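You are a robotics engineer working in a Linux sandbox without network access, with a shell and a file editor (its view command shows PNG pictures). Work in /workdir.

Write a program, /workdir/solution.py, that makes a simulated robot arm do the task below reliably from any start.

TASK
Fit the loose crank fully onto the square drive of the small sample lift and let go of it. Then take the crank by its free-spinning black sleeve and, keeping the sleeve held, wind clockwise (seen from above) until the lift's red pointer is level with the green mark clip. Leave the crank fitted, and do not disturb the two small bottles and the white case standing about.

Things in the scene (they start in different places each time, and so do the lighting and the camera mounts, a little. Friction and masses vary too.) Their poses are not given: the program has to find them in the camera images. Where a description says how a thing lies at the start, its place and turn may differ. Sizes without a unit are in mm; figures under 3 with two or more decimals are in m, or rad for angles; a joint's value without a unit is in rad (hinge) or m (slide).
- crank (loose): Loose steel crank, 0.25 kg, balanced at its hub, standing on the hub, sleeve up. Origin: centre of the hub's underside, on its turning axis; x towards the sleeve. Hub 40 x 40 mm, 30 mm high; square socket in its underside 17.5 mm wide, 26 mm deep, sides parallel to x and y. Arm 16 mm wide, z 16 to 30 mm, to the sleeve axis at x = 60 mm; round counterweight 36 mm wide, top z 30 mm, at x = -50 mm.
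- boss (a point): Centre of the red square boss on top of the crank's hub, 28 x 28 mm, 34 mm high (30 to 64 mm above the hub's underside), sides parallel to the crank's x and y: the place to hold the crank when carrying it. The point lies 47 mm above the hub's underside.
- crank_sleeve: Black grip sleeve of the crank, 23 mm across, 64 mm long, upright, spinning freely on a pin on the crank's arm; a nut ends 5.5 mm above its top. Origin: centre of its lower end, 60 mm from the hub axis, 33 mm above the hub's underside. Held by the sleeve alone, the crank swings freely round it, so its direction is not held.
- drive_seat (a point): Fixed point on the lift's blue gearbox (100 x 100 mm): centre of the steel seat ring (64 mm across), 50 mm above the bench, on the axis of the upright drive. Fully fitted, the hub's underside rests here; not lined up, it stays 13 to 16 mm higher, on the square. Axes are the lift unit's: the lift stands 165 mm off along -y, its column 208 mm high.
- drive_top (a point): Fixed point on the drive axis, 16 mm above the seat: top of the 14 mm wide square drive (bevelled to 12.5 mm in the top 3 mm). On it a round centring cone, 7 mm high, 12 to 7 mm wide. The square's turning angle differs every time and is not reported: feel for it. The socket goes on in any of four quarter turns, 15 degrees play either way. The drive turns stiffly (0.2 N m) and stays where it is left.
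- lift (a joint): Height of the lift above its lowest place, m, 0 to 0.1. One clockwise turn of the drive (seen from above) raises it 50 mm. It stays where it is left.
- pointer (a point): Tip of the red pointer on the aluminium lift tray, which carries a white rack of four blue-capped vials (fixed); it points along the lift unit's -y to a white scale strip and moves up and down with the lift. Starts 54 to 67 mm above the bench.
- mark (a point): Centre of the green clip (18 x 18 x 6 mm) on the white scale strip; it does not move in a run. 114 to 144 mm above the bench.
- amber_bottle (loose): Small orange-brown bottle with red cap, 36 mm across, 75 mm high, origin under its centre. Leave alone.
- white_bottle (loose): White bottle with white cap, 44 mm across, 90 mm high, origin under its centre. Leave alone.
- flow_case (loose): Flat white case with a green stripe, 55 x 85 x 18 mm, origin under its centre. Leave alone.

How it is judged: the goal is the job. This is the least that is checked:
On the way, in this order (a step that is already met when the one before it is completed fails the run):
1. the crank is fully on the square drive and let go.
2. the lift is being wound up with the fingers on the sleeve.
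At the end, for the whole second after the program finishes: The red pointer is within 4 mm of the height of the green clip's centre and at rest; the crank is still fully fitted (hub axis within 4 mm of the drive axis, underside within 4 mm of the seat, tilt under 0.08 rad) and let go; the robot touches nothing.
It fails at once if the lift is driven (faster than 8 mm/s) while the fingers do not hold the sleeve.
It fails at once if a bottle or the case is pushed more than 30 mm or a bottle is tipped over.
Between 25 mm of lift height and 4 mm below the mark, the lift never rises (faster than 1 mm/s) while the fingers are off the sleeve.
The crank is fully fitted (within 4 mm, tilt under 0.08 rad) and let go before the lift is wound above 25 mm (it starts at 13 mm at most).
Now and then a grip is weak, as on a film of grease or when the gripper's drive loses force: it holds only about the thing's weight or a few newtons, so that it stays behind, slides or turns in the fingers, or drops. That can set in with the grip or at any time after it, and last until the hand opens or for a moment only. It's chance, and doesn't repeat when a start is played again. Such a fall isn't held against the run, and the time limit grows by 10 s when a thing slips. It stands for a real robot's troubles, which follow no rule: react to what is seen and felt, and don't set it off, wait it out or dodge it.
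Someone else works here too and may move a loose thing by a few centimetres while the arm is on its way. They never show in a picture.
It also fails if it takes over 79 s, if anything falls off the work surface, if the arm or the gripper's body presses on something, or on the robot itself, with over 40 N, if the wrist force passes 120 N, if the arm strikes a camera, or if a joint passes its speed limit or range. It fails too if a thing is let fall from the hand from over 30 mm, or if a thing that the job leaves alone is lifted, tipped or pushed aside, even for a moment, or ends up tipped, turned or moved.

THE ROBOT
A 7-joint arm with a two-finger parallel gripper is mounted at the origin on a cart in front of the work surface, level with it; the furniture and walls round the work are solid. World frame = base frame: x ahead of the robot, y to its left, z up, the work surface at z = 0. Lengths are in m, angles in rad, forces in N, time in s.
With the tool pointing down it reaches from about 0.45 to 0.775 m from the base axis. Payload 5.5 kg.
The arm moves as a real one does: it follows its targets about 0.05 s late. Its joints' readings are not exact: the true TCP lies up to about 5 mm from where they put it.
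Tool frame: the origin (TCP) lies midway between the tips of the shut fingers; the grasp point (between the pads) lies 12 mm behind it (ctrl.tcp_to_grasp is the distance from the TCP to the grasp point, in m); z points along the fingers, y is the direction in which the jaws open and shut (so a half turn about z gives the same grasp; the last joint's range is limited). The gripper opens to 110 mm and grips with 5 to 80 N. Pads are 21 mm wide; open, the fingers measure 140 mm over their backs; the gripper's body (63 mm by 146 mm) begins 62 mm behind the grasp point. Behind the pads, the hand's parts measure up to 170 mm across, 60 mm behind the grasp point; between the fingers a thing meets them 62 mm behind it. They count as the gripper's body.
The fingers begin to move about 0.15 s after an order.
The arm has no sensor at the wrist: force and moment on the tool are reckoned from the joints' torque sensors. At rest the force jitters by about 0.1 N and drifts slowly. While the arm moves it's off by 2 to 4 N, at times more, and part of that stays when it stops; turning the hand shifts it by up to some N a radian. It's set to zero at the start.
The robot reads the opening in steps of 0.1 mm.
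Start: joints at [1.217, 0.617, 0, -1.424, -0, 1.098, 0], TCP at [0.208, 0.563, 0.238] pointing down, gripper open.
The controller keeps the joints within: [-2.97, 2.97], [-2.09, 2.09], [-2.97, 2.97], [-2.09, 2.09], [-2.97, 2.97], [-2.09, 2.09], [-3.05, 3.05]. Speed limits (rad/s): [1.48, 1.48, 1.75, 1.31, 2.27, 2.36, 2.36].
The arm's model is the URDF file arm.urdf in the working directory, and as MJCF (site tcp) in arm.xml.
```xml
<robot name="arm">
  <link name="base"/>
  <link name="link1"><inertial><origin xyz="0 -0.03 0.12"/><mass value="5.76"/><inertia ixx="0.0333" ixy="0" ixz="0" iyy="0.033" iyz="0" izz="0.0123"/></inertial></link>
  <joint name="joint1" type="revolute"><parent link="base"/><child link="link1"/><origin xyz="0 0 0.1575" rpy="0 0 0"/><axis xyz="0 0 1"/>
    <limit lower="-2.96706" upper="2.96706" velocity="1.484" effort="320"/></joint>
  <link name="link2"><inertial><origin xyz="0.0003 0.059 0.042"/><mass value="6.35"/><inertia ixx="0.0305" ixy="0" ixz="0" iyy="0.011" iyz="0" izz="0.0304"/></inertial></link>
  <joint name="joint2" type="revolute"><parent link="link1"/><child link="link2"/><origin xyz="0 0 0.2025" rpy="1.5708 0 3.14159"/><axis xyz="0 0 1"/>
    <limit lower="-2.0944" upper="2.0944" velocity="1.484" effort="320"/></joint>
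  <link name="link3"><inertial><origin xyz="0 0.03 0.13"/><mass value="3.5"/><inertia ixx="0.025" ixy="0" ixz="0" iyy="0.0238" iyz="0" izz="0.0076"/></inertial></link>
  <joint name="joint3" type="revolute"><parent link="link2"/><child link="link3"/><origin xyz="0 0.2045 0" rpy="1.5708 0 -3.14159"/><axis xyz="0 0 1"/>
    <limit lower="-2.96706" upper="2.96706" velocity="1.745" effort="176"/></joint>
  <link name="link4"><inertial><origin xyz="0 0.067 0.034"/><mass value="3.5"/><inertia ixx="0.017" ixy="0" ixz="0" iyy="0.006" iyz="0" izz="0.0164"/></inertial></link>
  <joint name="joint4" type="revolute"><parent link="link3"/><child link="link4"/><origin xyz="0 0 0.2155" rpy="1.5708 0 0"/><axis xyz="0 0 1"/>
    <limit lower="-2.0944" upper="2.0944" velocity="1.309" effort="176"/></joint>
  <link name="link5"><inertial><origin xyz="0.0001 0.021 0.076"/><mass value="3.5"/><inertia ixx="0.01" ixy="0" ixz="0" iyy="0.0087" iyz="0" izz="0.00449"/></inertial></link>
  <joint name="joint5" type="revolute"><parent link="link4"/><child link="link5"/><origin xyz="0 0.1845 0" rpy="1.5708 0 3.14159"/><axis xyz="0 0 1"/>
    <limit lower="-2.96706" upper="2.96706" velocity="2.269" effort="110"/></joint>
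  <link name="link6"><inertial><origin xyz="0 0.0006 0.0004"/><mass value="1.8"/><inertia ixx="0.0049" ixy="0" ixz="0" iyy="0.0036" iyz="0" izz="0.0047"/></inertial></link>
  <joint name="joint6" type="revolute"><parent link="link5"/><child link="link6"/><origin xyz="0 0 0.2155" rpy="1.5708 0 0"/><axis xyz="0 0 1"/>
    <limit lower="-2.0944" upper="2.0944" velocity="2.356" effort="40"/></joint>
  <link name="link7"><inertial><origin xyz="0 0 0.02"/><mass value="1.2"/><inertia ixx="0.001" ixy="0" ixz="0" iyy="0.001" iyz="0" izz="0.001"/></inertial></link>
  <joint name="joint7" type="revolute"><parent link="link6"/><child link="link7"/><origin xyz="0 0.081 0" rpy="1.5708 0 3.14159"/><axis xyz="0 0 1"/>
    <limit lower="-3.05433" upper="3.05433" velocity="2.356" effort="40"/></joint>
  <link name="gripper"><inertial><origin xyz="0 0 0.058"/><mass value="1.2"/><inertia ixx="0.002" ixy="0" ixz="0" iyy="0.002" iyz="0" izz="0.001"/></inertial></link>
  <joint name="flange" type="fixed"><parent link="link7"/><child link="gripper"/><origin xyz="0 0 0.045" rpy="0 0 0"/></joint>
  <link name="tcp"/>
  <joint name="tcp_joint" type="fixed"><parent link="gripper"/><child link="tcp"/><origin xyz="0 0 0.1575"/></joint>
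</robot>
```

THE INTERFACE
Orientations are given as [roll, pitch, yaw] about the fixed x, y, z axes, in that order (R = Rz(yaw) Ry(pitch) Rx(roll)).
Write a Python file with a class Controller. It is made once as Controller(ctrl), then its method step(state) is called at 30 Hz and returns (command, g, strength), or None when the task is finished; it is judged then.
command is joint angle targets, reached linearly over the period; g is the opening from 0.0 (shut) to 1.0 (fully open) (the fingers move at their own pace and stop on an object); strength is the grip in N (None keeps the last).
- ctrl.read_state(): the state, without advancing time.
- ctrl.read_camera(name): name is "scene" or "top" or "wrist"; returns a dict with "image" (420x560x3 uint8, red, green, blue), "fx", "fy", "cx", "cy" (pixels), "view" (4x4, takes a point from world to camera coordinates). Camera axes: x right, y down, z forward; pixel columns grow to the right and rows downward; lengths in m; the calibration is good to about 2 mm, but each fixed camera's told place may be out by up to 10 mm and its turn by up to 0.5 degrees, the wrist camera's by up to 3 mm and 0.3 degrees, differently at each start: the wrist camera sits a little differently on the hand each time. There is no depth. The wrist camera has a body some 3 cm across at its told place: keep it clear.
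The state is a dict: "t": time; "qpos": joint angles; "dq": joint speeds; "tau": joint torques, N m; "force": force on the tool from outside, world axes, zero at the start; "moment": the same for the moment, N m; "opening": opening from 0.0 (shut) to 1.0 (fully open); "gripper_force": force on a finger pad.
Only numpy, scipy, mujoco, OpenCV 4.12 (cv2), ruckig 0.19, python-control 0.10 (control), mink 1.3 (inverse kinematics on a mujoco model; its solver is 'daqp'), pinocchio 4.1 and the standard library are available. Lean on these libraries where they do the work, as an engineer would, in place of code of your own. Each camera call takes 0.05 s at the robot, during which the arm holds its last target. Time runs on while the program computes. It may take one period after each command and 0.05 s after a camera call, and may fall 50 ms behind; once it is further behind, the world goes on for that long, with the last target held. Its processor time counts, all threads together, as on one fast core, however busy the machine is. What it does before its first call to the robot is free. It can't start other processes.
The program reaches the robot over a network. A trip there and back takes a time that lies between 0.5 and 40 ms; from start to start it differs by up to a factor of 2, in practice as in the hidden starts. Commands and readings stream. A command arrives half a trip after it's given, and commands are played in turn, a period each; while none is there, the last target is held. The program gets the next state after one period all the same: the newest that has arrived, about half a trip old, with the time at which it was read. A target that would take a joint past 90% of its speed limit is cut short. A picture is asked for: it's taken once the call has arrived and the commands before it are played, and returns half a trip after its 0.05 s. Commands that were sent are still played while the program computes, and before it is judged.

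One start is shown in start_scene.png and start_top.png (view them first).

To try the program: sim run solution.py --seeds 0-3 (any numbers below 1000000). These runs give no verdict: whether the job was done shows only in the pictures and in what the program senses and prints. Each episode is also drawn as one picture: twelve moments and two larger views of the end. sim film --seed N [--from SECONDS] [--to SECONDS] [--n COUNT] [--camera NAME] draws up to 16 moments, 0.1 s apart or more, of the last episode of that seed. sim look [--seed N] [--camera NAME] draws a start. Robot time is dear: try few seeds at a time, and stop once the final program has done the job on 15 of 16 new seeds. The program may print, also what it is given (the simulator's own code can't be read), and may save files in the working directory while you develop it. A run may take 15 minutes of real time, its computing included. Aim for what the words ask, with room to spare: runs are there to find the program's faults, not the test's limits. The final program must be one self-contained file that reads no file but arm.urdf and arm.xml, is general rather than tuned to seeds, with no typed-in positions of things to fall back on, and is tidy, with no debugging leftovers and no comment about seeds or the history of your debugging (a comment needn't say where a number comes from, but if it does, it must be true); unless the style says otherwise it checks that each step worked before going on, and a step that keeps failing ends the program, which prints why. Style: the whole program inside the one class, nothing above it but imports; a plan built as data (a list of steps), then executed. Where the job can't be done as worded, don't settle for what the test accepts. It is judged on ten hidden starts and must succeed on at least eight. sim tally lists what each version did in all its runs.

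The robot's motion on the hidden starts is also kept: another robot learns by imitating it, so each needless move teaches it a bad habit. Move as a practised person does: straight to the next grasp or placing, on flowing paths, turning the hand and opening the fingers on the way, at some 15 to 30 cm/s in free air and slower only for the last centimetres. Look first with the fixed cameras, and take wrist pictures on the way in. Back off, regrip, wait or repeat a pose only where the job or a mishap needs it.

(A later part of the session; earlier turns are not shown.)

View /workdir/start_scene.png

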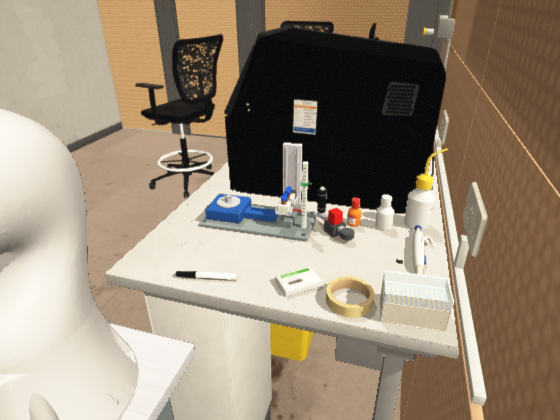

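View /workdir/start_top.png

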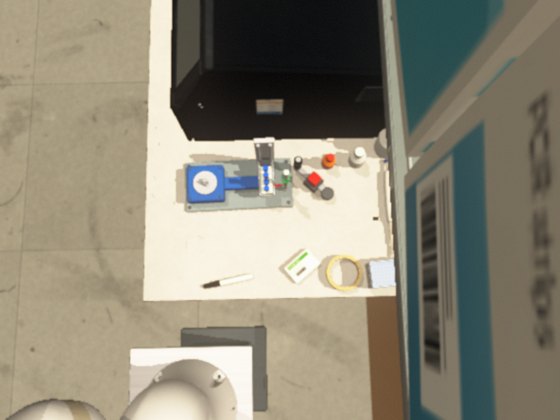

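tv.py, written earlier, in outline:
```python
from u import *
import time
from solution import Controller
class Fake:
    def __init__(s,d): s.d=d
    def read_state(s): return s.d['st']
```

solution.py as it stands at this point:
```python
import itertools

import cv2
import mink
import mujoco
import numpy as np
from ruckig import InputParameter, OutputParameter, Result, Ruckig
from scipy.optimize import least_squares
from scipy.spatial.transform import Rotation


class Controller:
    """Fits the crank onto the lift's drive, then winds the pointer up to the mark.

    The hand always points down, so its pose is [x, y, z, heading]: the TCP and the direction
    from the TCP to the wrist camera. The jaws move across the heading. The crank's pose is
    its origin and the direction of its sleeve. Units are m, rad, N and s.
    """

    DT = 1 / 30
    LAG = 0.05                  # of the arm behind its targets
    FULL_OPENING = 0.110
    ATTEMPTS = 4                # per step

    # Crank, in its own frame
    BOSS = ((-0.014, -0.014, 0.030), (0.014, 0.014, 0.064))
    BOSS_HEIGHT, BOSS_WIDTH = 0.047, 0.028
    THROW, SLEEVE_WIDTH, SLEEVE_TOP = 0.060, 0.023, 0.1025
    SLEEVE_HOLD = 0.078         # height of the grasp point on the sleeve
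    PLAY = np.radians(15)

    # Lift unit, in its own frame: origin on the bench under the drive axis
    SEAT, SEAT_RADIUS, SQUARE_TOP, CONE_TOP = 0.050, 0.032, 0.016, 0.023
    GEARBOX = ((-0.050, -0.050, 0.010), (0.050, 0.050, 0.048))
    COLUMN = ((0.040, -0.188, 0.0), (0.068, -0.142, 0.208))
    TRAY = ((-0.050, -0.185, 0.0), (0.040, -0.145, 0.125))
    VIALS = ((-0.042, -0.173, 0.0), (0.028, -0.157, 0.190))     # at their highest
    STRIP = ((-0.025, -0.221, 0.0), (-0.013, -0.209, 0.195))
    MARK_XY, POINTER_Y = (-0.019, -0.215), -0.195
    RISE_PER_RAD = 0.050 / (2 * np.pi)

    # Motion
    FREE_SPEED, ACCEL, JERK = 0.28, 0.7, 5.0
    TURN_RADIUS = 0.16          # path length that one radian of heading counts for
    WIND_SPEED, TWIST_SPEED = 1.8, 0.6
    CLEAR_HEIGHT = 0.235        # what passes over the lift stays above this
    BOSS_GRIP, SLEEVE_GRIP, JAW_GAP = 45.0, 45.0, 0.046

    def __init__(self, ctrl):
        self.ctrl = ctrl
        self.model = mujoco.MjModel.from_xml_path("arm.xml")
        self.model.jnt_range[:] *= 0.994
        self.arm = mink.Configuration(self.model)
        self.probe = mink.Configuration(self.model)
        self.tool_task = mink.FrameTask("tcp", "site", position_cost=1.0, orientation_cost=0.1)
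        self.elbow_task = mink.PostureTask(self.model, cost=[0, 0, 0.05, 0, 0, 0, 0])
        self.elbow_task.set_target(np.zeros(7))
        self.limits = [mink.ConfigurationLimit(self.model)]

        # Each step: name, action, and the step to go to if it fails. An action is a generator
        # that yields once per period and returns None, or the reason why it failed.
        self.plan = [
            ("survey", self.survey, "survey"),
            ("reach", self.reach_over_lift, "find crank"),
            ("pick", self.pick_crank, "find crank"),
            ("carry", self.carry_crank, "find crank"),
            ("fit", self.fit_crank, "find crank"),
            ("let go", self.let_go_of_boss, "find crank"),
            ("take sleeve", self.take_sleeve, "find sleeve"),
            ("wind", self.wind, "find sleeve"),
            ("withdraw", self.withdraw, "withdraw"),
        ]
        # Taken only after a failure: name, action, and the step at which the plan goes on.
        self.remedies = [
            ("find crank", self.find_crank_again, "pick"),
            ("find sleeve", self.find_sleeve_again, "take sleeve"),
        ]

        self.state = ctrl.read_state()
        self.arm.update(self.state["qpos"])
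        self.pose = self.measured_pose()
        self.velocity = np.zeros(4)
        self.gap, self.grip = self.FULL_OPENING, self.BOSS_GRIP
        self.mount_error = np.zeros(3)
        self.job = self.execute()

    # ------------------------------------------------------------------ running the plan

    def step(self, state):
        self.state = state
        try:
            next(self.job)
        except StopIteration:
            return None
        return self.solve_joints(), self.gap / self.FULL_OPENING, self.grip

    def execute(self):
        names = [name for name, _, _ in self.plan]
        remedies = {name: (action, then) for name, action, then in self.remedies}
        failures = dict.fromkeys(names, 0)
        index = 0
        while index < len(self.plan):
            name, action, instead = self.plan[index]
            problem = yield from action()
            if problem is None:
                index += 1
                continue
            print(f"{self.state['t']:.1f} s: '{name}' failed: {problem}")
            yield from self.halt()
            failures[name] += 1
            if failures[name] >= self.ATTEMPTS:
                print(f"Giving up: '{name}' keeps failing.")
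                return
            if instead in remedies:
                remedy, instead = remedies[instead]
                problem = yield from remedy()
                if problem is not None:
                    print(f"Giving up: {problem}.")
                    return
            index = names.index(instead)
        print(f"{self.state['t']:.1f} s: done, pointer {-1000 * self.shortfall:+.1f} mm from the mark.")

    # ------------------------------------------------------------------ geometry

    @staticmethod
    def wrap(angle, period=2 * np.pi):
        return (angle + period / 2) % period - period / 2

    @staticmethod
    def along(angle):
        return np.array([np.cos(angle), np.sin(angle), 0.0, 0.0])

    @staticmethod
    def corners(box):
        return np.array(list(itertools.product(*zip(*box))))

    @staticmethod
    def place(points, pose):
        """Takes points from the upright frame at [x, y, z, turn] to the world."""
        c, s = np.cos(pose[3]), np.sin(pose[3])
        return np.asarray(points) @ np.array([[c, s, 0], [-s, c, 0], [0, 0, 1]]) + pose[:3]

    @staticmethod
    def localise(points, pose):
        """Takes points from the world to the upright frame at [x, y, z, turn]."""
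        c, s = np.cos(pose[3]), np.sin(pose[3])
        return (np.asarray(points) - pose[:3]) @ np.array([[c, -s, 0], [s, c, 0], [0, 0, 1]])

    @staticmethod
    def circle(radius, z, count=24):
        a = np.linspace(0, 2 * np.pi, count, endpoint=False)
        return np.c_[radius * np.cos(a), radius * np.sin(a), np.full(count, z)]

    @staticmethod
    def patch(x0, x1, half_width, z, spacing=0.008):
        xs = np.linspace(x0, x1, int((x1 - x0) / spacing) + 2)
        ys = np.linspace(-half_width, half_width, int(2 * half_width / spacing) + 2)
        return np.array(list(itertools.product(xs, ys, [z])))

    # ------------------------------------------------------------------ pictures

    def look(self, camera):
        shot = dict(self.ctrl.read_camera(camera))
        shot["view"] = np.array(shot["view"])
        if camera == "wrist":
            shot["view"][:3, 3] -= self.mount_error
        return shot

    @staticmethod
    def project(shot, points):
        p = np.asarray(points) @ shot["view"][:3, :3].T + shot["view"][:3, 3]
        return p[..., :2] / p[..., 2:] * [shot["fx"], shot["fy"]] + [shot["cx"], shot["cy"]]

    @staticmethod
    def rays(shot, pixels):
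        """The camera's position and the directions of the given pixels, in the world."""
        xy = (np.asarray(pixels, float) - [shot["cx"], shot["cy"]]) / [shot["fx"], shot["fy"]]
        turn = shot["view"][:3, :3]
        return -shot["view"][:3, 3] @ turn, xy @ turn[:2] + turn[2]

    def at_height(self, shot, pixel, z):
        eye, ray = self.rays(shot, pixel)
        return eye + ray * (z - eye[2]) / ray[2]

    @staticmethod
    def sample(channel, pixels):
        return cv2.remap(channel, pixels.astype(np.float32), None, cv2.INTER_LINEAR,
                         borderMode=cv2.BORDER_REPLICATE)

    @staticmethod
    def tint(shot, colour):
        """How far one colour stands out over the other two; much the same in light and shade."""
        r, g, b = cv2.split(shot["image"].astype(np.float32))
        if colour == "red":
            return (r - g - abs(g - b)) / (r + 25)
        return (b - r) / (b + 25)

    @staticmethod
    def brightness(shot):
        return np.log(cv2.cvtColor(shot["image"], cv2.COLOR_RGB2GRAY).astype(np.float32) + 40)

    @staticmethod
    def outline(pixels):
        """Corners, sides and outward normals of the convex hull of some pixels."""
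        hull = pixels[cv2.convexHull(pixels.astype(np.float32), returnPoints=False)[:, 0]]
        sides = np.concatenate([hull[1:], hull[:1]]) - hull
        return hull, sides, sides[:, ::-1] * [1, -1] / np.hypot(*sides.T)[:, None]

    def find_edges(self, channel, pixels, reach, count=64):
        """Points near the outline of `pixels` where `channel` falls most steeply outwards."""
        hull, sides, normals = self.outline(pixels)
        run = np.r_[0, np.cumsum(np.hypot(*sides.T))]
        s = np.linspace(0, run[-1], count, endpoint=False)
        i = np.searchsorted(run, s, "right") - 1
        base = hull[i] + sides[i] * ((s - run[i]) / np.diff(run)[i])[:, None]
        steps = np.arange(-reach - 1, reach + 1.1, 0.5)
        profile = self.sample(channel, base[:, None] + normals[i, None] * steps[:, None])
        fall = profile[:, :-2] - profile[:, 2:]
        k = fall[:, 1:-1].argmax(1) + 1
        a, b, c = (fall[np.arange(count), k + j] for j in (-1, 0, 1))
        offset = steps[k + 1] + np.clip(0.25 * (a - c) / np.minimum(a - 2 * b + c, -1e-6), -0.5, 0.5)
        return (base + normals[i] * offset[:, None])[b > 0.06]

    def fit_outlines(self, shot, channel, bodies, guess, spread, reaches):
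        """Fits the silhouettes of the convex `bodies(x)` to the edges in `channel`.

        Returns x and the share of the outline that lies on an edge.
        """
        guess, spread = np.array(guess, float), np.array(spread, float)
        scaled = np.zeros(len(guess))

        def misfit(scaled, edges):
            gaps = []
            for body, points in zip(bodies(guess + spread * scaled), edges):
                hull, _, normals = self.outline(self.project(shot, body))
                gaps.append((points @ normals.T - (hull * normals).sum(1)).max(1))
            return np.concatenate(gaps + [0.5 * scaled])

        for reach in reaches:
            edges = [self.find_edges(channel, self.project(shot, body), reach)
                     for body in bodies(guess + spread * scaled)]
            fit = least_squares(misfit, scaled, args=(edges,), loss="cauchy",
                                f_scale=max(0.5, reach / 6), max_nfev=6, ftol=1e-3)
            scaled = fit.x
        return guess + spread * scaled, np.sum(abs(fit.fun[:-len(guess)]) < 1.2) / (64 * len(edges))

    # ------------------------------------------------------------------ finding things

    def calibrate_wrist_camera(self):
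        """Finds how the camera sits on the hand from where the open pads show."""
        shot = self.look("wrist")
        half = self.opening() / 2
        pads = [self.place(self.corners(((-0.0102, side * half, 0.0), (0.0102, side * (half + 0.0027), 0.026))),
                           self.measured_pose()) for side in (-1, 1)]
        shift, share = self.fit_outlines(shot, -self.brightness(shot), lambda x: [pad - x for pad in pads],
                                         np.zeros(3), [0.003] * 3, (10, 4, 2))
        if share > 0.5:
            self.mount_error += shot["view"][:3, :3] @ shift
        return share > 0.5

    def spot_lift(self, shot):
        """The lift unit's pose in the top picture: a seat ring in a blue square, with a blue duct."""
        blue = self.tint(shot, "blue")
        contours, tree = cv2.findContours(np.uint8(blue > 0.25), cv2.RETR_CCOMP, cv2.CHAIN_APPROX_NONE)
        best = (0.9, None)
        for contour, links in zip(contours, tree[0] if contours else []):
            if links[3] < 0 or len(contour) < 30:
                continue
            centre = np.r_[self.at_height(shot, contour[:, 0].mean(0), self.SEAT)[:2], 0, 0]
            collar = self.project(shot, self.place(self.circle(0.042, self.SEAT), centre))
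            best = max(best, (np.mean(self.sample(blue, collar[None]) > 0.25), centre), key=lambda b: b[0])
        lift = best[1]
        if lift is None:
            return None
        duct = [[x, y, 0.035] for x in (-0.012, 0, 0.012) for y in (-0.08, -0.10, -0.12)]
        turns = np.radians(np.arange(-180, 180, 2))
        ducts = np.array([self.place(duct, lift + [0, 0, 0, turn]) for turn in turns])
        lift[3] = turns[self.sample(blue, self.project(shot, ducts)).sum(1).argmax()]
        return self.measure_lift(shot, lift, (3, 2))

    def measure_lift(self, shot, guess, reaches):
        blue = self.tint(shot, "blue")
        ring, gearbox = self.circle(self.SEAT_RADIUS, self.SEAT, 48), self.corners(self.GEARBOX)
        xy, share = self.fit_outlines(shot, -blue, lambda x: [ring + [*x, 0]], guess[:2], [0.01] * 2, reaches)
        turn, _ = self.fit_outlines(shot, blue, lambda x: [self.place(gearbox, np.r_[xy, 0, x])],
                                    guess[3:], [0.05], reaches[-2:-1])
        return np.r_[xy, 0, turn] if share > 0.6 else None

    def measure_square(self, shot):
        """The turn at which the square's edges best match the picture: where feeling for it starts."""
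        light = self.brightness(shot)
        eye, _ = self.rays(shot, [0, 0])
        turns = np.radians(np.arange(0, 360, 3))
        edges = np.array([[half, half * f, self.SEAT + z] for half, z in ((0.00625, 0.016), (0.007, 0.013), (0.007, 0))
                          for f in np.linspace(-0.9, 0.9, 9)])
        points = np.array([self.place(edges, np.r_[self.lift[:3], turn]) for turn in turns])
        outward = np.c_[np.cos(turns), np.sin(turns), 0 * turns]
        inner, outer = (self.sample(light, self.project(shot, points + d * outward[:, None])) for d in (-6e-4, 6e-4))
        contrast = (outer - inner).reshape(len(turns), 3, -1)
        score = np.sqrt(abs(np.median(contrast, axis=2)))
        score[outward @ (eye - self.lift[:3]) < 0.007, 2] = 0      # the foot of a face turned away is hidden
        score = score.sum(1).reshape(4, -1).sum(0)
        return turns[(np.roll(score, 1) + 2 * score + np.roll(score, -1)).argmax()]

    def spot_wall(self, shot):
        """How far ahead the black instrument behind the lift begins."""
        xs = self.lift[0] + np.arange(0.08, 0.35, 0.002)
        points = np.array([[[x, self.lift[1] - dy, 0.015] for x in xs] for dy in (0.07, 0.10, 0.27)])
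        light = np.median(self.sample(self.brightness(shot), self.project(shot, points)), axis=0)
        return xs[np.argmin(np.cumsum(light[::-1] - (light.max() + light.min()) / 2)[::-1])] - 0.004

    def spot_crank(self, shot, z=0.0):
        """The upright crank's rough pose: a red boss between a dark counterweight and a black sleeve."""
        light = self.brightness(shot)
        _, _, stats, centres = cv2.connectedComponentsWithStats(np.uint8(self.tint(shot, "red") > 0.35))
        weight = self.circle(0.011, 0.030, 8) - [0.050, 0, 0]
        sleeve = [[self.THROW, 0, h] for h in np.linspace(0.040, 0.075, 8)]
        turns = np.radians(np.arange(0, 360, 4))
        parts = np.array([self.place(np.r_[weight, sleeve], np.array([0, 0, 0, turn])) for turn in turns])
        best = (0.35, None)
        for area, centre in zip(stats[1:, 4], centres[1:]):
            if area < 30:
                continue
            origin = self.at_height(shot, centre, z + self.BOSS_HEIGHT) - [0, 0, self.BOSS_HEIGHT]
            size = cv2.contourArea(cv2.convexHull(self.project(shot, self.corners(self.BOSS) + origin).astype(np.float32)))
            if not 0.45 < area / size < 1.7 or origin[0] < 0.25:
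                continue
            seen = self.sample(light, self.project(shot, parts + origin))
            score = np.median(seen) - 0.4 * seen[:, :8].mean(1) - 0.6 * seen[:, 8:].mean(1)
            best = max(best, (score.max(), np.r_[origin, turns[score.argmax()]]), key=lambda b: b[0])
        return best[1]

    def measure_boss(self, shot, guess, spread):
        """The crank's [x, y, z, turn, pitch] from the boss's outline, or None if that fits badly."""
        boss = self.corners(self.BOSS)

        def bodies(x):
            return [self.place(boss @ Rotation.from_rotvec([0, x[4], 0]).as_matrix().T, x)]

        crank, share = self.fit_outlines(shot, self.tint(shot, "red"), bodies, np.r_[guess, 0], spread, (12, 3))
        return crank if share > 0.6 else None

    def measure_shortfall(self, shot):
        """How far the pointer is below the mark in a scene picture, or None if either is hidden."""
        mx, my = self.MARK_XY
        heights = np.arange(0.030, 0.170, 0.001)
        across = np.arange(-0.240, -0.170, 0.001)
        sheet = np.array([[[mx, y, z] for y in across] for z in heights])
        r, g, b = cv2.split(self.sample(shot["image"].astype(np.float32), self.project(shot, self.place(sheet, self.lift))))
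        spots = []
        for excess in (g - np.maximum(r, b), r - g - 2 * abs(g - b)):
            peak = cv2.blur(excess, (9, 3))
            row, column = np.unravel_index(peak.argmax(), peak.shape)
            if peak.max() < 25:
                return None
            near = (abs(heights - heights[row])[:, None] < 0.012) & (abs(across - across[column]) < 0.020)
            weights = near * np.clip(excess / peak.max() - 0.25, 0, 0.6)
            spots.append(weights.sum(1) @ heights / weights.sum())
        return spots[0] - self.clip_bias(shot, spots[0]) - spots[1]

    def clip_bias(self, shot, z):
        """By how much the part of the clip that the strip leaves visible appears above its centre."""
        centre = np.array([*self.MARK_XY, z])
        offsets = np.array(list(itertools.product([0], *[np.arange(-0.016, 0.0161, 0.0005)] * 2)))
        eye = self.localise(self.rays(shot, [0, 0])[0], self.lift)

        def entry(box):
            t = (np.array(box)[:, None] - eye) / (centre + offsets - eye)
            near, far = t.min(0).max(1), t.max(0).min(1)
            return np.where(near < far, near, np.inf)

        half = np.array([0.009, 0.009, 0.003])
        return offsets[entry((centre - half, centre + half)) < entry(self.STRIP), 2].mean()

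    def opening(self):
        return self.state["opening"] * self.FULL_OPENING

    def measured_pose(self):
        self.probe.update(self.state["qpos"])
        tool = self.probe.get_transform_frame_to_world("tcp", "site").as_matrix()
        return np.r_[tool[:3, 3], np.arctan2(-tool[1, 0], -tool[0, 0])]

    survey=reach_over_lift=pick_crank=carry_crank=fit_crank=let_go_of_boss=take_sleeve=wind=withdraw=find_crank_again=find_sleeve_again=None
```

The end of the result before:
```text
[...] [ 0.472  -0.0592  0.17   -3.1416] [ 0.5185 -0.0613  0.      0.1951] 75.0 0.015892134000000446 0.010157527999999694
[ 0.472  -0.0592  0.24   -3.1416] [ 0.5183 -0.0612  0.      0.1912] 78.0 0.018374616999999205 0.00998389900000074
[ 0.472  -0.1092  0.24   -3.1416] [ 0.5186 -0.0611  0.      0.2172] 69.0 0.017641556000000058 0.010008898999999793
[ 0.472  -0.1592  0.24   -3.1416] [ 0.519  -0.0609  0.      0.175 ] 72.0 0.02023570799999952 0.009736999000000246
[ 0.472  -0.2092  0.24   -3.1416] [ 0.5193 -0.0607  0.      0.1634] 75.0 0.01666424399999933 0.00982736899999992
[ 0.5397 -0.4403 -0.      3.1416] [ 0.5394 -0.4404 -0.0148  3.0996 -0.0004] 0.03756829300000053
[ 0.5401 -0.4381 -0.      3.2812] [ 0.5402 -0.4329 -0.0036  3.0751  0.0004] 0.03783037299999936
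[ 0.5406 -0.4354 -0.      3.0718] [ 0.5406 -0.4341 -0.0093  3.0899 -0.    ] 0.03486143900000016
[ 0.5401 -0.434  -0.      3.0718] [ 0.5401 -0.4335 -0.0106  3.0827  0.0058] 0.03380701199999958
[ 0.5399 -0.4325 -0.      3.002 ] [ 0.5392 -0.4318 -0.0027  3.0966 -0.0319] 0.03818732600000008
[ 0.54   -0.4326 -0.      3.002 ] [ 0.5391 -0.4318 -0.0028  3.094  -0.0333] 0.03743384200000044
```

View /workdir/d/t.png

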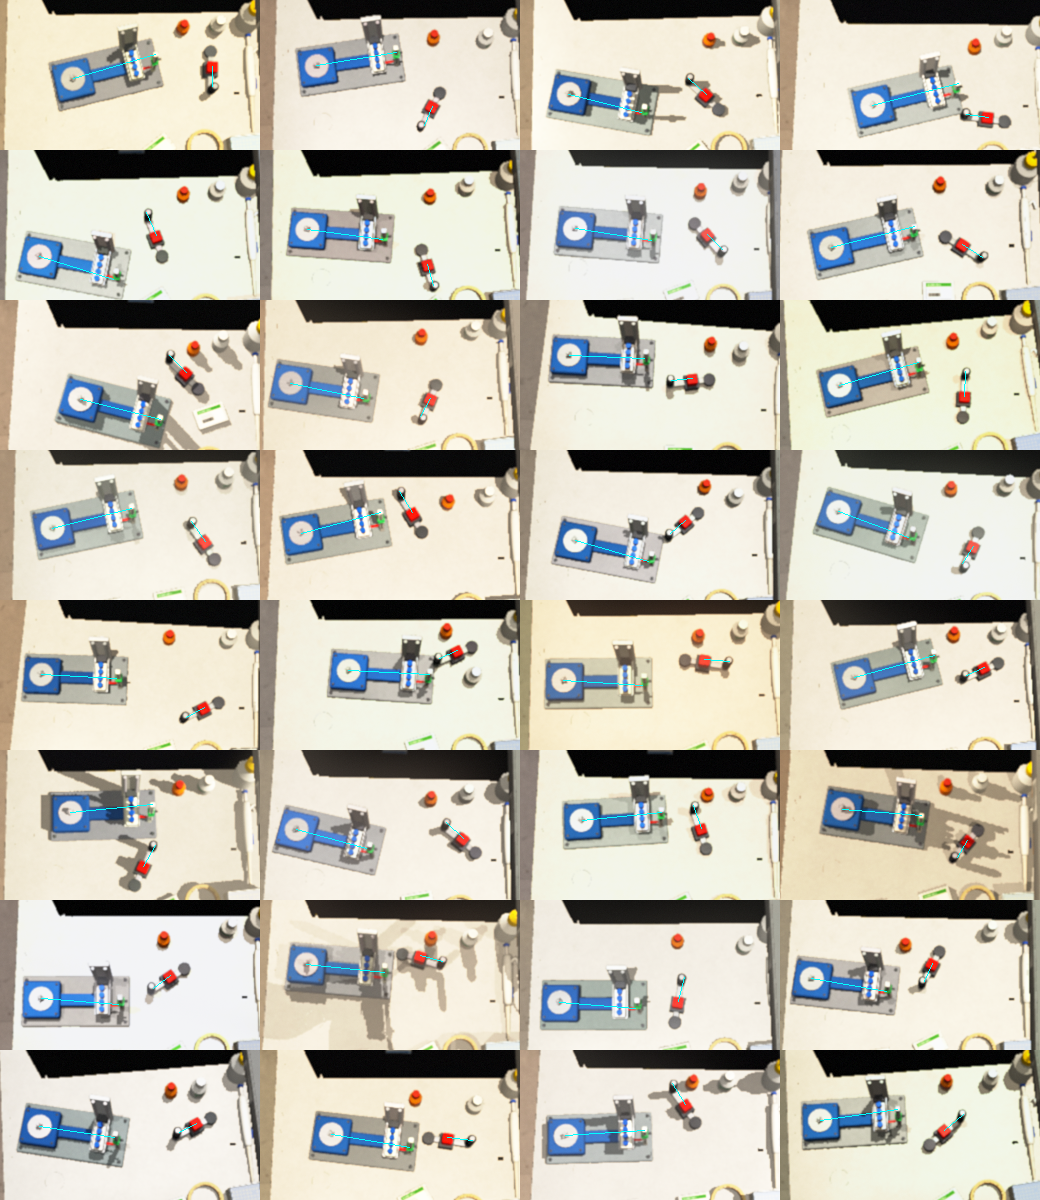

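```bash
cd /workdir; python - <<'E'
s=open('solution.py').read()
a=s.index("        duct = [[x, y, 0.035]"); b=s.index("    def measure_square")
s=s[:a]+'''        lift = self.measure_seat(shot, lift, (3, 2))
        if lift is None:
            return None
        duct = [[x, y, 0.035] for x in (-0.012, 0, 0.012) for y in (-0.08, -0.10, -0.12)]
        caps = [[x, -0.165, 0.100] for x in np.linspace(-0.038, 0.024, 16)]
        turns = np.radians(np.arange(-180, 180, 0.5))
        seen = self.sample(blue, self.project(shot, self.place(duct + caps, lift + np.outer(turns, [0, 0, 0, 1]))))
        score = np.clip(seen.sum(1) - 0.8 * seen.sum(1).max(), 0, None)
        lift[3] = np.angle(score @ np.exp(1j * turns))
        return lift

    def measure_seat(self, shot, guess, reaches, least_share=0.6):
        """The lift unit's pose, moved so that the seat ring lies where the picture shows it."""
        ring = self.circle(self.SEAT_RADIUS, self.SEAT, 48)
        xy, share = self.fit_outlines(shot, -self.tint(shot, "blue"), lambda x: [ring + [*x, 0]],
                                      guess[:2], [0.01] * 2, reaches)
        return np.r_[xy, guess[2:]] if share > least_share else None

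'''+s[b:]
s=s.replace('''        """Takes points from the upright frame at [x, y, z, turn] to the world."""
        c, s = np.cos(pose[3]), np.sin(pose[3])
        return np.asarray(points) @ np.array([[c, s, 0], [-s, c, 0], [0, 0, 1]]) + pose[:3]
''','''        """Takes points from the upright frame at [x, y, z, turn], or from many such, to the world."""
        pose = np.asarray(pose)
        turn = Rotation.from_rotvec(pose[..., 3:4] * [0, 0, 1]).as_matrix()
        return np.asarray(points) @ turn.swapaxes(-1, -2) + pose[..., None, :3]
''')
s=s.replace("    GEARBOX = ((-0.050, -0.050, 0.010), (0.050, 0.050, 0.048))\n","")
s=s.replace("points = np.array([self.place(edges, np.r_[self.lift[:3], turn]) for turn in turns])","points = self.place(edges, np.r_[self.lift[:3], 0] + np.outer(turns, [0, 0, 0, 1]))")
s=s.replace("parts = np.array([self.place(np.r_[weight, sleeve], np.array([0, 0, 0, turn])) for turn in turns])","parts = self.place(np.r_[weight, sleeve], np.outer(turns, [0, 0, 0, 1]))")
s=s.replace("[::-1])] - 0.004","[::-1])]")
s=s.replace("        sheet = np.array([[[mx, y, z] for y in across] for z in heights])\n        r, g, b = cv2.split(self.sample(shot[\"image\"].astype(np.float32), self.project(shot, self.place(sheet, self.lift))))",
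"        sheet = self.place([[self.MARK_XY[0], y, 0] for y in across], self.lift + np.outer(heights, [0, 0, 1, 0]))\n        r, g, b = cv2.split(self.sample(shot[\"image\"].astype(np.float32), self.project(shot, sheet)))").replace("        mx, my = self.MARK_XY\n","")
s=s.replace("    MARK_XY, POINTER_Y = (-0.019, -0.215), -0.195\n","    MARK_XY = (-0.019, -0.215)  # the pointer lies at the same x\n")
s=s.replace("        boss = self.corners(self.BOSS)\n\n","""        low, high = np.array(self.BOSS)
        insets = self.BOSS_ROUNDING * np.r_[1 - np.eye(3), 0.3 + 0.7 * np.eye(3)]
        boss = np.concatenate([self.corners((low + inset, high - inset)) for inset in insets])

""").replace("BOSS_HEIGHT, BOSS_WIDTH = 0.047, 0.028","BOSS_HEIGHT, BOSS_WIDTH, BOSS_ROUNDING = 0.047, 0.028, 0.002")
a=s.index("    def opening(self)")
s=s[:a]+'''    # ------------------------------------------------------------------ the arm

    def opening(self):
        return self.state["opening"] * self.FULL_OPENING

    def measured_pose(self):
        self.probe.update(self.state["qpos"])
        tool = self.probe.get_transform_frame_to_world("tcp", "site").as_matrix()
        return np.r_[tool[:3, 3], np.arctan2(-tool[1, 0], -tool[0, 0])]

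    def solve_joints(self):
        """Joint targets for self.pose. At the edge of its reach the hand leans a little."""
        turn = mink.SO3.from_rpy_radians(np.pi, 0.0, self.pose[3] + np.pi)
        self.tool_task.set_target(mink.SE3.from_rotation_and_translation(turn, self.pose[:3]))
        for _ in range(2):
            speeds = mink.solve_ik(self.arm, [self.tool_task, self.elbow_task], self.DT, "daqp",
                                   damping=1e-6, limits=self.limits)
            self.arm.integrate_inplace(speeds, self.DT)
        return self.arm.q.copy()

    def within_wrist_range(self, pose):
        return abs(pose[3] - np.arctan2(pose[1], pose[0])) < 2.85

    def clearance(self, poses, held=None):
        """The least room that the hand, and a crank held at `held`, have at any of the poses."""
        parts = [self.patch(-0.011, 0.011, self.JAW_GAP / 2 + 0.015, 0.0),     # fingers
                 self.patch(-0.032, 0.032, 0.075, 0.073),                      # body
                 self.patch(0.063, 0.095, 0.016, 0.120)]                       # camera
        if held is not None:
            parts.append(self.place(self.patch(-0.068, 0.072, 0.020, 0.0), held))
        points = self.place(np.concatenate(parts), poses).reshape(-1, 3)
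        room = self.wall - points[:, 0].max()
        points = self.localise(points, self.lift)
        for low, high in (self.COLUMN, self.TRAY, self.VIALS, self.STRIP):
            room = min(room, np.maximum(low - points, points - high).max(1).min())
        return room

    def rounded_path(self, waypoints, radius):
        """Poses from the present one through the waypoints, with round corners."""
        scale = np.array([1, 1, 1, self.TURN_RADIUS])
        knots = [self.pose * scale] + [point * scale for point in waypoints]
        speed = np.linalg.norm(self.velocity * scale)
        if speed > 0.02:    # go on in the present direction at first
            lead = min(0.25 * speed, 0.4 * np.linalg.norm(knots[1] - knots[0]))
            knots.insert(1, knots[0] + self.velocity * scale / speed * lead)
        knots = knots[:1] + [b for a, b in zip(knots, knots[1:]) if np.linalg.norm(b - a) > 1e-5]
        legs = np.diff(knots, axis=0)
        lengths = np.linalg.norm(legs, axis=1)
        u = np.linspace(0, 1, 24)[:, None]
        path = [knots[:1]]
        for i in range(1, len(legs)):
            before = min(radius / lengths[i - 1], 0.99 if i == 1 else 0.49) * legs[i - 1]
            after = min(radius / lengths[i], 0.99 if i == len(legs) - 1 else 0.49) * legs[i]
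            path.append(knots[i] - (1 - u) ** 2 * before + u ** 2 * after)
        path = np.concatenate(path + [knots[-1:]])
        run = np.r_[0, np.cumsum(np.linalg.norm(np.diff(path, axis=0), axis=1))]
        s = np.linspace(0, run[-1], int(run[-1] / 0.001) + 3)
        return s, np.array([np.interp(s, run, axis) for axis in path.T]).T / scale

    def widest_corner(self, waypoints, held=None):
        """The largest corner radius that keeps the path clear of the lift."""
        for radius in (0.12, 0.09, 0.06, 0.04):
            _, path = self.rounded_path(waypoints, radius)
            if self.clearance(path[::25], held) > min(0.018, self.clearance(path[[0, -1]], held) - 0.002):
                return radius
        return 0.02

    def profile(self, speed, accel):
        """A jerk-limited generator for one coordinate, starting at zero."""
        motion = InputParameter(1)
        motion.current_position, motion.current_velocity, motion.current_acceleration = [0.0], [speed], [0.0]
        motion.max_acceleration, motion.max_jerk = [accel], [accel / self.RAMP_TIME]
        ruckig, output = Ruckig(1, self.DT), OutputParameter(1)

        def advance(goal, top_speed, end_speed=0.0):
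            motion.target_position, motion.target_velocity = [goal], [end_speed]
            motion.max_velocity = [max(top_speed, end_speed)]
            result = ruckig.update(motion, output)
            output.pass_to_input(motion)
            return output.new_position[0], result != Result.Working

        return advance

    def go_to(self, pose):
        self.velocity, self.pose = (pose - self.pose) / self.DT, pose
        yield

    def move(self, waypoints, radius=0.05, last_speed=None, end_speed=0.0, until=lambda: None):
        """Follows a rounded path. Breaks off, still moving, with the first result that `until` gives."""
        scale = np.array([1, 1, 1, self.TURN_RADIUS])
        s, path = self.rounded_path(waypoints, radius)
        if s[-1] < 1e-4:
            return None
        bend = np.linalg.norm(np.gradient(np.gradient(path * scale, s, axis=0), s, axis=0), axis=1)
        limit = np.clip(np.sqrt(self.ACCEL / (bend + 1e-6)), 0.04, self.FREE_SPEED)
        if last_speed is not None:
            limit = np.where(s > s[-1] - 0.015, np.minimum(limit, last_speed), limit)
        limit = np.sqrt(np.minimum.accumulate((limit ** 2 + self.ACCEL * s)[::-1])[::-1] - self.ACCEL * s)
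        advance = self.profile(np.linalg.norm(self.velocity * scale), self.ACCEL)
        done, arrived = 0.0, False
        while not arrived and done < s[-1]:
            done, arrived = advance(s[-1], np.interp([done, done + 0.01], s, limit).min(), end_speed)
            yield from self.go_to(np.array([np.interp(done, s, axis) for axis in path.T]))
            result = until()
            if result:
                return result
        self.velocity *= end_speed > 0
        return None

    def halt(self):
        while np.abs(self.velocity).max() > 0.005:
            yield from self.go_to(self.pose + 0.6 * self.velocity * self.DT)
        self.velocity = np.zeros(4)

    def pause(self, seconds):
        self.velocity = np.zeros(4)
        for _ in range(round(seconds / self.DT)):
            yield

    def close_on(self, width, grip):
        """Shuts the fingers; True once they press on something of the given width."""
        self.gap, self.grip = 0.0, grip
        for _ in range(30):
            yield
            if self.lost_hold(width) is None:
                yield from self.pause(0.1)
                return self.lost_hold(width) is None
        return False

    def release(self):
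        self.gap = self.JAW_GAP
        for _ in range(30):
            yield
            if self.opening() > self.JAW_GAP - 0.008:
                break

    def lost_hold(self, width):
        if abs(self.opening() - width) > 0.003:
            return f"the jaws are {1000 * self.opening():.1f} mm apart"
        if self.state["gripper_force"] < 0.4 * self.grip:
            return "the grip is weak"
        return None

    def force(self):
        return np.array(self.state["force"])

    # ------------------------------------------------------------------ choosing the hand's heading

    def boss_grasp(self, headings=None):
        """Of the two hand poses that take the boss across the crank's arm, the roomier or nearer."""
        z = self.crank[2] + self.BOSS_HEIGHT - self.ctrl.tcp_to_grasp
        nearest = self.pose[3] + self.wrap(self.crank[3] - self.pose[3], np.pi)
        bearing = np.arctan2(self.crank[1], self.crank[0])
        poses = [np.r_[self.crank[:2], z, nearest + k * np.pi] for k in (-1, 0, 1)]
        return max(filter(self.within_wrist_range, poses),
                   key=lambda pose: min(self.clearance(pose), 0.012) - 0.002 * abs(pose[3] - self.pose[3])
                   - 0.0015 * abs(pose[3] - bearing))

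    def sleeve_pose(self, angle, heading):
        z = self.SEAT + self.SLEEVE_HOLD - self.ctrl.tcp_to_grasp
        return np.r_[self.lift[:2], z, heading] + self.THROW * self.along(angle)

    @staticmethod
    def eased(wound):
        """The share of its own turn that the hand has made when the crank has turned by `wound`."""
        u = np.clip(wound / 2.0, 0, 1)
        return u * u * (3 - 2 * u)

    def winding_turn(self, angle, heading):
        """The cost of winding from this grip, and the turn of the hand that gives it room."""
        options = []
        for turn in np.radians([0, -20, 20, -40, 40, -60, 60, -90, 90]):
            poses = np.array([self.sleeve_pose(angle - wound, heading + turn * self.eased(wound))
                              for wound in np.arange(0, 8.3, 0.4)])
            if all(map(self.within_wrist_range, poses)):
                lack = max(0.0, 0.018 - self.clearance(poses))
                options.append((200 * lack + 0.7 * abs(turn), turn))
                if lack == 0:
                    break
        return min(options, default=(np.inf, 0.0))

    def fitting_heading(self):
        """Of the headings at which the socket matches the square, the best for carrying and winding."""
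        nearest = self.pose[3] + self.wrap(self.square - self.held[3] - self.pose[3], np.pi / 2)
        best = (np.inf, nearest)
        for heading in sorted(nearest + np.arange(-3, 4) * np.pi / 2, key=lambda h: abs(h - self.pose[3])):
            cost = abs(heading - self.pose[3])
            if cost < best[0] and self.within_wrist_range(np.r_[self.lift[:3], heading - 1.1 * (heading < 0)]):
                best = min(best, (cost + self.winding_turn(heading + self.held[3], heading)[0], heading))
        return best[1]

    # ------------------------------------------------------------------ the steps

    def survey(self):
        top = self.look("top")
        self.lift, self.crank = self.spot_lift(top), self.spot_crank(top)
        if self.lift is None or self.crank is None:
            yield
            return "the lift or the crank does not show in the top picture"
        self.wall = self.spot_wall(top)
        self.square = self.lift[3]
        self.shortfall = self.measure_shortfall(self.look("scene"))
        if self.shortfall is None:
            return "the pointer or the mark does not show in the scene picture"
        if not self.calibrate_wrist_camera():
            return "the pads do not show in the wrist picture"
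        return None

    def over(self, pose, height=None):
        return np.r_[pose[:2], self.CLEAR_HEIGHT if height is None else height, pose[3]]

    def reach_over_lift(self):
        """Heads for the crank by way of the gearbox, and takes a wrist picture of the drive in passing."""
        self.gap = self.JAW_GAP
        self.grasp = self.boss_grasp()
        legs = [np.linalg.norm(point[:2] - self.lift[:2]) for point in (self.pose, self.grasp)]
        heading = self.pose[3] + (self.grasp[3] - self.pose[3]) * legs[0] / sum(legs)
        view = self.over(np.r_[self.lift[:3], heading]) - 0.03 * self.along(heading)
        onward = (self.grasp - self.pose)[:2]
        yield from self.move([view, self.over(self.grasp)], radius=0.2,
                             until=lambda: (self.pose - view)[:2] @ onward > 0)
        shot = self.look("wrist")
        lift = self.measure_seat(shot, self.lift, (25, 5, 2))
        if lift is None:
            return "the seat ring does not show in the wrist picture"
        shift = lift - self.lift      # the top camera's error, much the same for all that it saw
        self.lift, self.crank, self.grasp, self.wall = lift, self.crank + shift, self.grasp + shift, self.wall + shift[0]
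        self.square = self.measure_square(shot)
        return None

    def locate_crank(self, z=0.0):
        shot = self.look("wrist")
        rough = self.spot_crank(shot, z)
        crank = None if rough is None else self.measure_boss(shot, rough, [0.01, 0.01, 0.0003, 0.1, 0.001])
        if crank is not None:
            self.crank = crank[:4]
        return crank is not None

    def pick_crank(self):
        route = [self.over(self.grasp, max(self.pose[2], self.grasp[2] + 0.15)), self.grasp]
        yield from self.move(route, self.widest_corner(route), until=lambda: self.pose[2] < self.grasp[2] + 0.14)
        if not self.locate_crank(self.crank[2]):
            return "the crank does not show in the wrist picture"
        grasp = self.boss_grasp()
        if abs(grasp[3] - self.pose[3]) > 1.2:
            return "the crank has been moved and must be taken the other way round"
        rest = self.force()
        blocked = yield from self.move([self.over(grasp, grasp[2] + 0.075), grasp], 0.04, last_speed=0.08,
                                       until=lambda: np.linalg.norm(self.force() - rest) > 15)
        if blocked:
            return "the hand met something on the way down"
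        if not self.locate_crank(self.crank[2]) or np.linalg.norm(self.crank[:2] - grasp[:2]) > 0.006:
            return "the crank has been moved"
        self.held = np.r_[self.localise(self.crank[:3], grasp) * [1, 0, 1],
                          np.pi * round(self.wrap(self.crank[3] - grasp[3]) / np.pi)]
        self.gap = 0.0
        yield
        self.fit_heading = self.fitting_heading()
        if not (yield from self.close_on(self.BOSS_WIDTH, self.BOSS_GRIP)):
            return self.lost_hold(self.BOSS_WIDTH)
        return None

    def hand_for_hub(self, height, heading):
        """The hand's pose that puts the held crank's hub on the drive axis, `height` above the seat."""
        offset = self.place(self.held[None, :3], [0, 0, 0, heading])[0]
        return np.r_[self.lift[:3] + [0, 0, self.SEAT + height] - offset, heading]

    def carry_crank(self):
        height = self.CLEAR_HEIGHT - self.held[2]
        end = self.hand_for_hub(self.CONE_TOP, self.fit_heading)
        route = [self.over(self.pose, height), self.over(end, height), end]

        def lost_or_near():
            return self.lost_hold(self.BOSS_WIDTH) or np.linalg.norm((self.pose - end)[:3]) < 0.045

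        problem = yield from self.move(route, self.widest_corner(route, self.held), last_speed=0.06, until=lost_or_near)
        if problem is not True and problem is not np.True_:
            return problem
        shot = self.look("wrist")
        self.dbg_hover(shot)
        end = self.hand_for_hub(self.CONE_TOP + 0.002, self.fit_heading)
        return (yield from self.move([end], end_speed=0.03, until=lambda: self.lost_hold(self.BOSS_WIDTH)))

    def fit_crank(self):
        rest = self.force()
        seat_z = self.hand_for_hub(0, self.pose[3])[2]
        while self.pose[2] > seat_z - 0.004:
            if self.force()[2] - rest[2] > 6:
                break
            yield from self.go_to(self.pose - [0, 0, 0.02 * self.DT, 0])
        yield from self.pause(0.3)
        print("fit height", self.pose[2] - seat_z, self.force() - rest)
        return None

    def let_go_of_boss(self):
        yield from self.release()
        self.crank = np.r_[self.lift[:2], self.SEAT, self.pose[3] + self.held[3]]
        self.dbg_hover(self.look("wrist"))
        return None

    def take_sleeve(self):
        self.angle = self.crank[3]
        heading = self.pose[3] + self.wrap(self.angle - self.pose[3], np.pi)
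        yield from self.move([self.sleeve_pose(self.angle, heading)])
        if not (yield from self.close_on(self.SLEEVE_WIDTH, self.SLEEVE_GRIP)):
            return self.lost_hold(self.SLEEVE_WIDTH)
        return None

    def wind(self):
        heading = self.pose[3]
        _, turn = self.winding_turn(self.angle, heading)
        goal = self.shortfall / self.RISE_PER_RAD + self.PLAY
        advance = self.profile(0.0, 4.0)
        arrived = False
        checked = False
        while not arrived:
            wound, arrived = advance(goal, self.WIND_SPEED)
            yield from self.go_to(self.sleeve_pose(self.angle - wound, heading + turn * self.eased(wound)))
            problem = self.lost_hold(self.SLEEVE_WIDTH)
            if problem or np.linalg.norm(self.force()) > 50:
                return problem or "jam"
            if not checked and goal - wound < 1.6:
                checked = True
                print("mid", self.measure_shortfall(self.look("scene")), (goal - wound + self.LAG * self.WIND_SPEED) * self.RISE_PER_RAD)
        yield from self.pause(0.1)
        self.shortfall = self.measure_shortfall(self.look("scene"))
        return None

    def withdraw(self):
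        yield from self.release()
        yield from self.move([self.over(self.pose, self.SEAT + self.SLEEVE_TOP + 0.025)])
        return None

    def find_crank_again(self):
        yield
        return "todo"

    def find_sleeve_again(self):
        yield
        return "todo"
'''
s=s.replace("FREE_SPEED, ACCEL, JERK = 0.28, 0.7, 5.0","FREE_SPEED, ACCEL, RAMP_TIME = 0.28, 0.7, 0.14").replace("45.0, 45.0, 0.046","35.0, 40.0, 0.046")
open('solution.py','w').write(s)
E
cat > mkdev.py <<'E'
import sys
s=open('solution.py').read().replace('class Controller:','class Base:')
s+='''

import pickle,time
class Controller(Base):
    def __init__(s,ctrl):
        s.L=[];s.P=[];s.phase='';s.tl=time.process_time()
        super().__init__(ctrl)
        s.plan=[(n,s.tag(n,a),r) for n,a,r in s.plan]; s.remedies=[(n,s.tag(n,a),r) for n,a,r in s.remedies]
    def tag(s,n,a):
        def f():
            s.phase=n; s.marks=getattr(s,'marks',[])+['%s@%.1f'%(n,s.state['t'])]; return (yield from a())
        return f
    def look(s,n):
        c=super().look(n); c['n']=n;c['phase']=s.phase;c['t']=s.state['t'];c['pose']=s.pose.copy();c['st']=s.state
        c['vars']={k:np.copy(getattr(s,k)) for k in('lift','crank','held','square','mount_error') if getattr(s,k,None) is not None}
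        s.P.append(c); return c
    def dbg_hover(s,shot): pass
    def step(s,st):
        t=time.process_time()
        try: r=super().step(st)
        except Exception:
            import traceback; traceback.print_exc(file=__import__('sys').stdout); r=None
        s.L.append(dict(st=st,pose=s.pose.copy(),meas=s.measured_pose(),phase=s.phase,gap=s.gap,cpu=time.process_time()-t))
        if r is None:
            name='d/r%04d_%04d.pkl'%(s.P[0]['view'][0,3]*-1e4%1e4,s.P[0]['view'][1,3]*1e4%1e4)
            np.set_printoptions(precision=3,suppress=True)
            print(name,' '.join(s.marks),'lift',s.lift,'sq %.0f'%np.degrees(s.square))
            pickle.dump((s.P,s.L),open(name,'wb'))
        return r
'''
open('dev.py','w').write(s+(open(sys.argv[1]).read() if len(sys.argv)>1 else ''))
E
cat > tv2.py <<'E'
from tv import *
for f in sorted(glob.glob('d/g*.pkl'))[:4]:
    d=pickle.load(open(f,'rb'));C=Controller(Fake(d));list(C.survey());print(C.lift,C.crank,C.wall,C.shortfall)
    for i in range(60): r=C.step(d['st'])
    print(r,C.pose)
E
python tv2.py && python mkdev.py && sim run dev.py --seeds 0-1
```

```text
[ 0.5133 -0.0505  0.      0.2122] [ 0.5369 -0.4197 -0.      3.002 ] 0.7032649882677573 0.06794760716518333
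(array([ 0.3124,  0.256 ,  0.    , -1.9805, -0.    ,  0.9051, -0.2919]), 0.41818181818181815, 35.0) [0.4006 0.1294 0.2358 0.6043]
[ 0.5682 -0.0055  0.      0.1285] [ 0.4515 -0.3149 -0.      2.7227] 0.7142424094822537 0.08027745359697797
(array([ 0.3428,  0.3537,  0.    , -1.8444, -0.    ,  0.9435, -0.0973]), 0.41818181818181815, 35.0) [0.442  0.1577 0.2357 0.4401]
[ 0.5017  0.0209  0.     -0.201 ] [ 0.4871 -0.3495 -0.      0.9076] 0.723692829964107 0.0740848448403783
(array([ 0.297 ,  0.2918,  0.    , -1.9323, -0.    ,  0.9175, -0.7721]), 0.41818181818181815, 35.0) [0.4193 0.1283 0.2356 1.0691]
[ 0.4783 -0.0904  0.      0.2327] [ 0.4456 -0.3927 -0.      1.5359] 0.718311323689322 0.07152252997786504
(array([ 0.2843,  0.2124,  0.    , -2.0374, -0.    ,  0.8918, -1.0799]), 0.41818181818181815, 35.0) [0.3838 0.1121 0.2359 1.3641]
seed 0: ran (8.3 s)
  peaks (forces smoothed over 0.04 s; joint_speed as a share of its limit): {'wrist_N': 8.91, 'joint_speed': 0.48}
  printed:
    7.0 s: 'pick' failed: the jaws are 38.1 mm apart
    Giving up: todo.
    d/r2010_5185.pkl survey@0.0 reach@0.0 pick@3.1 find crank@7.0 lift [ 0.469 -0.093  0.     0.232] sq 39
seed 1: ran (7.55 s)
  peaks (forces smoothed over 0.04 s; joint_speed as a share of its limit): {'wrist_N': 8.76, 'joint_speed': 0.45}
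  printed:
    6.1 s: 'pick' failed: the crank has been moved
    Giving up: todo.
    d/r2038_4839.pkl survey@0.0 reach@0.0 pick@2.9 find crank@6.1 lift [ 0.519 -0.065  0.     0.212] sq 69
seed 0 drawn, picture: /workdir/pics/film_36_0.png
seed 1 drawn, picture: /workdir/pics/film_36_1.png
2 run
```

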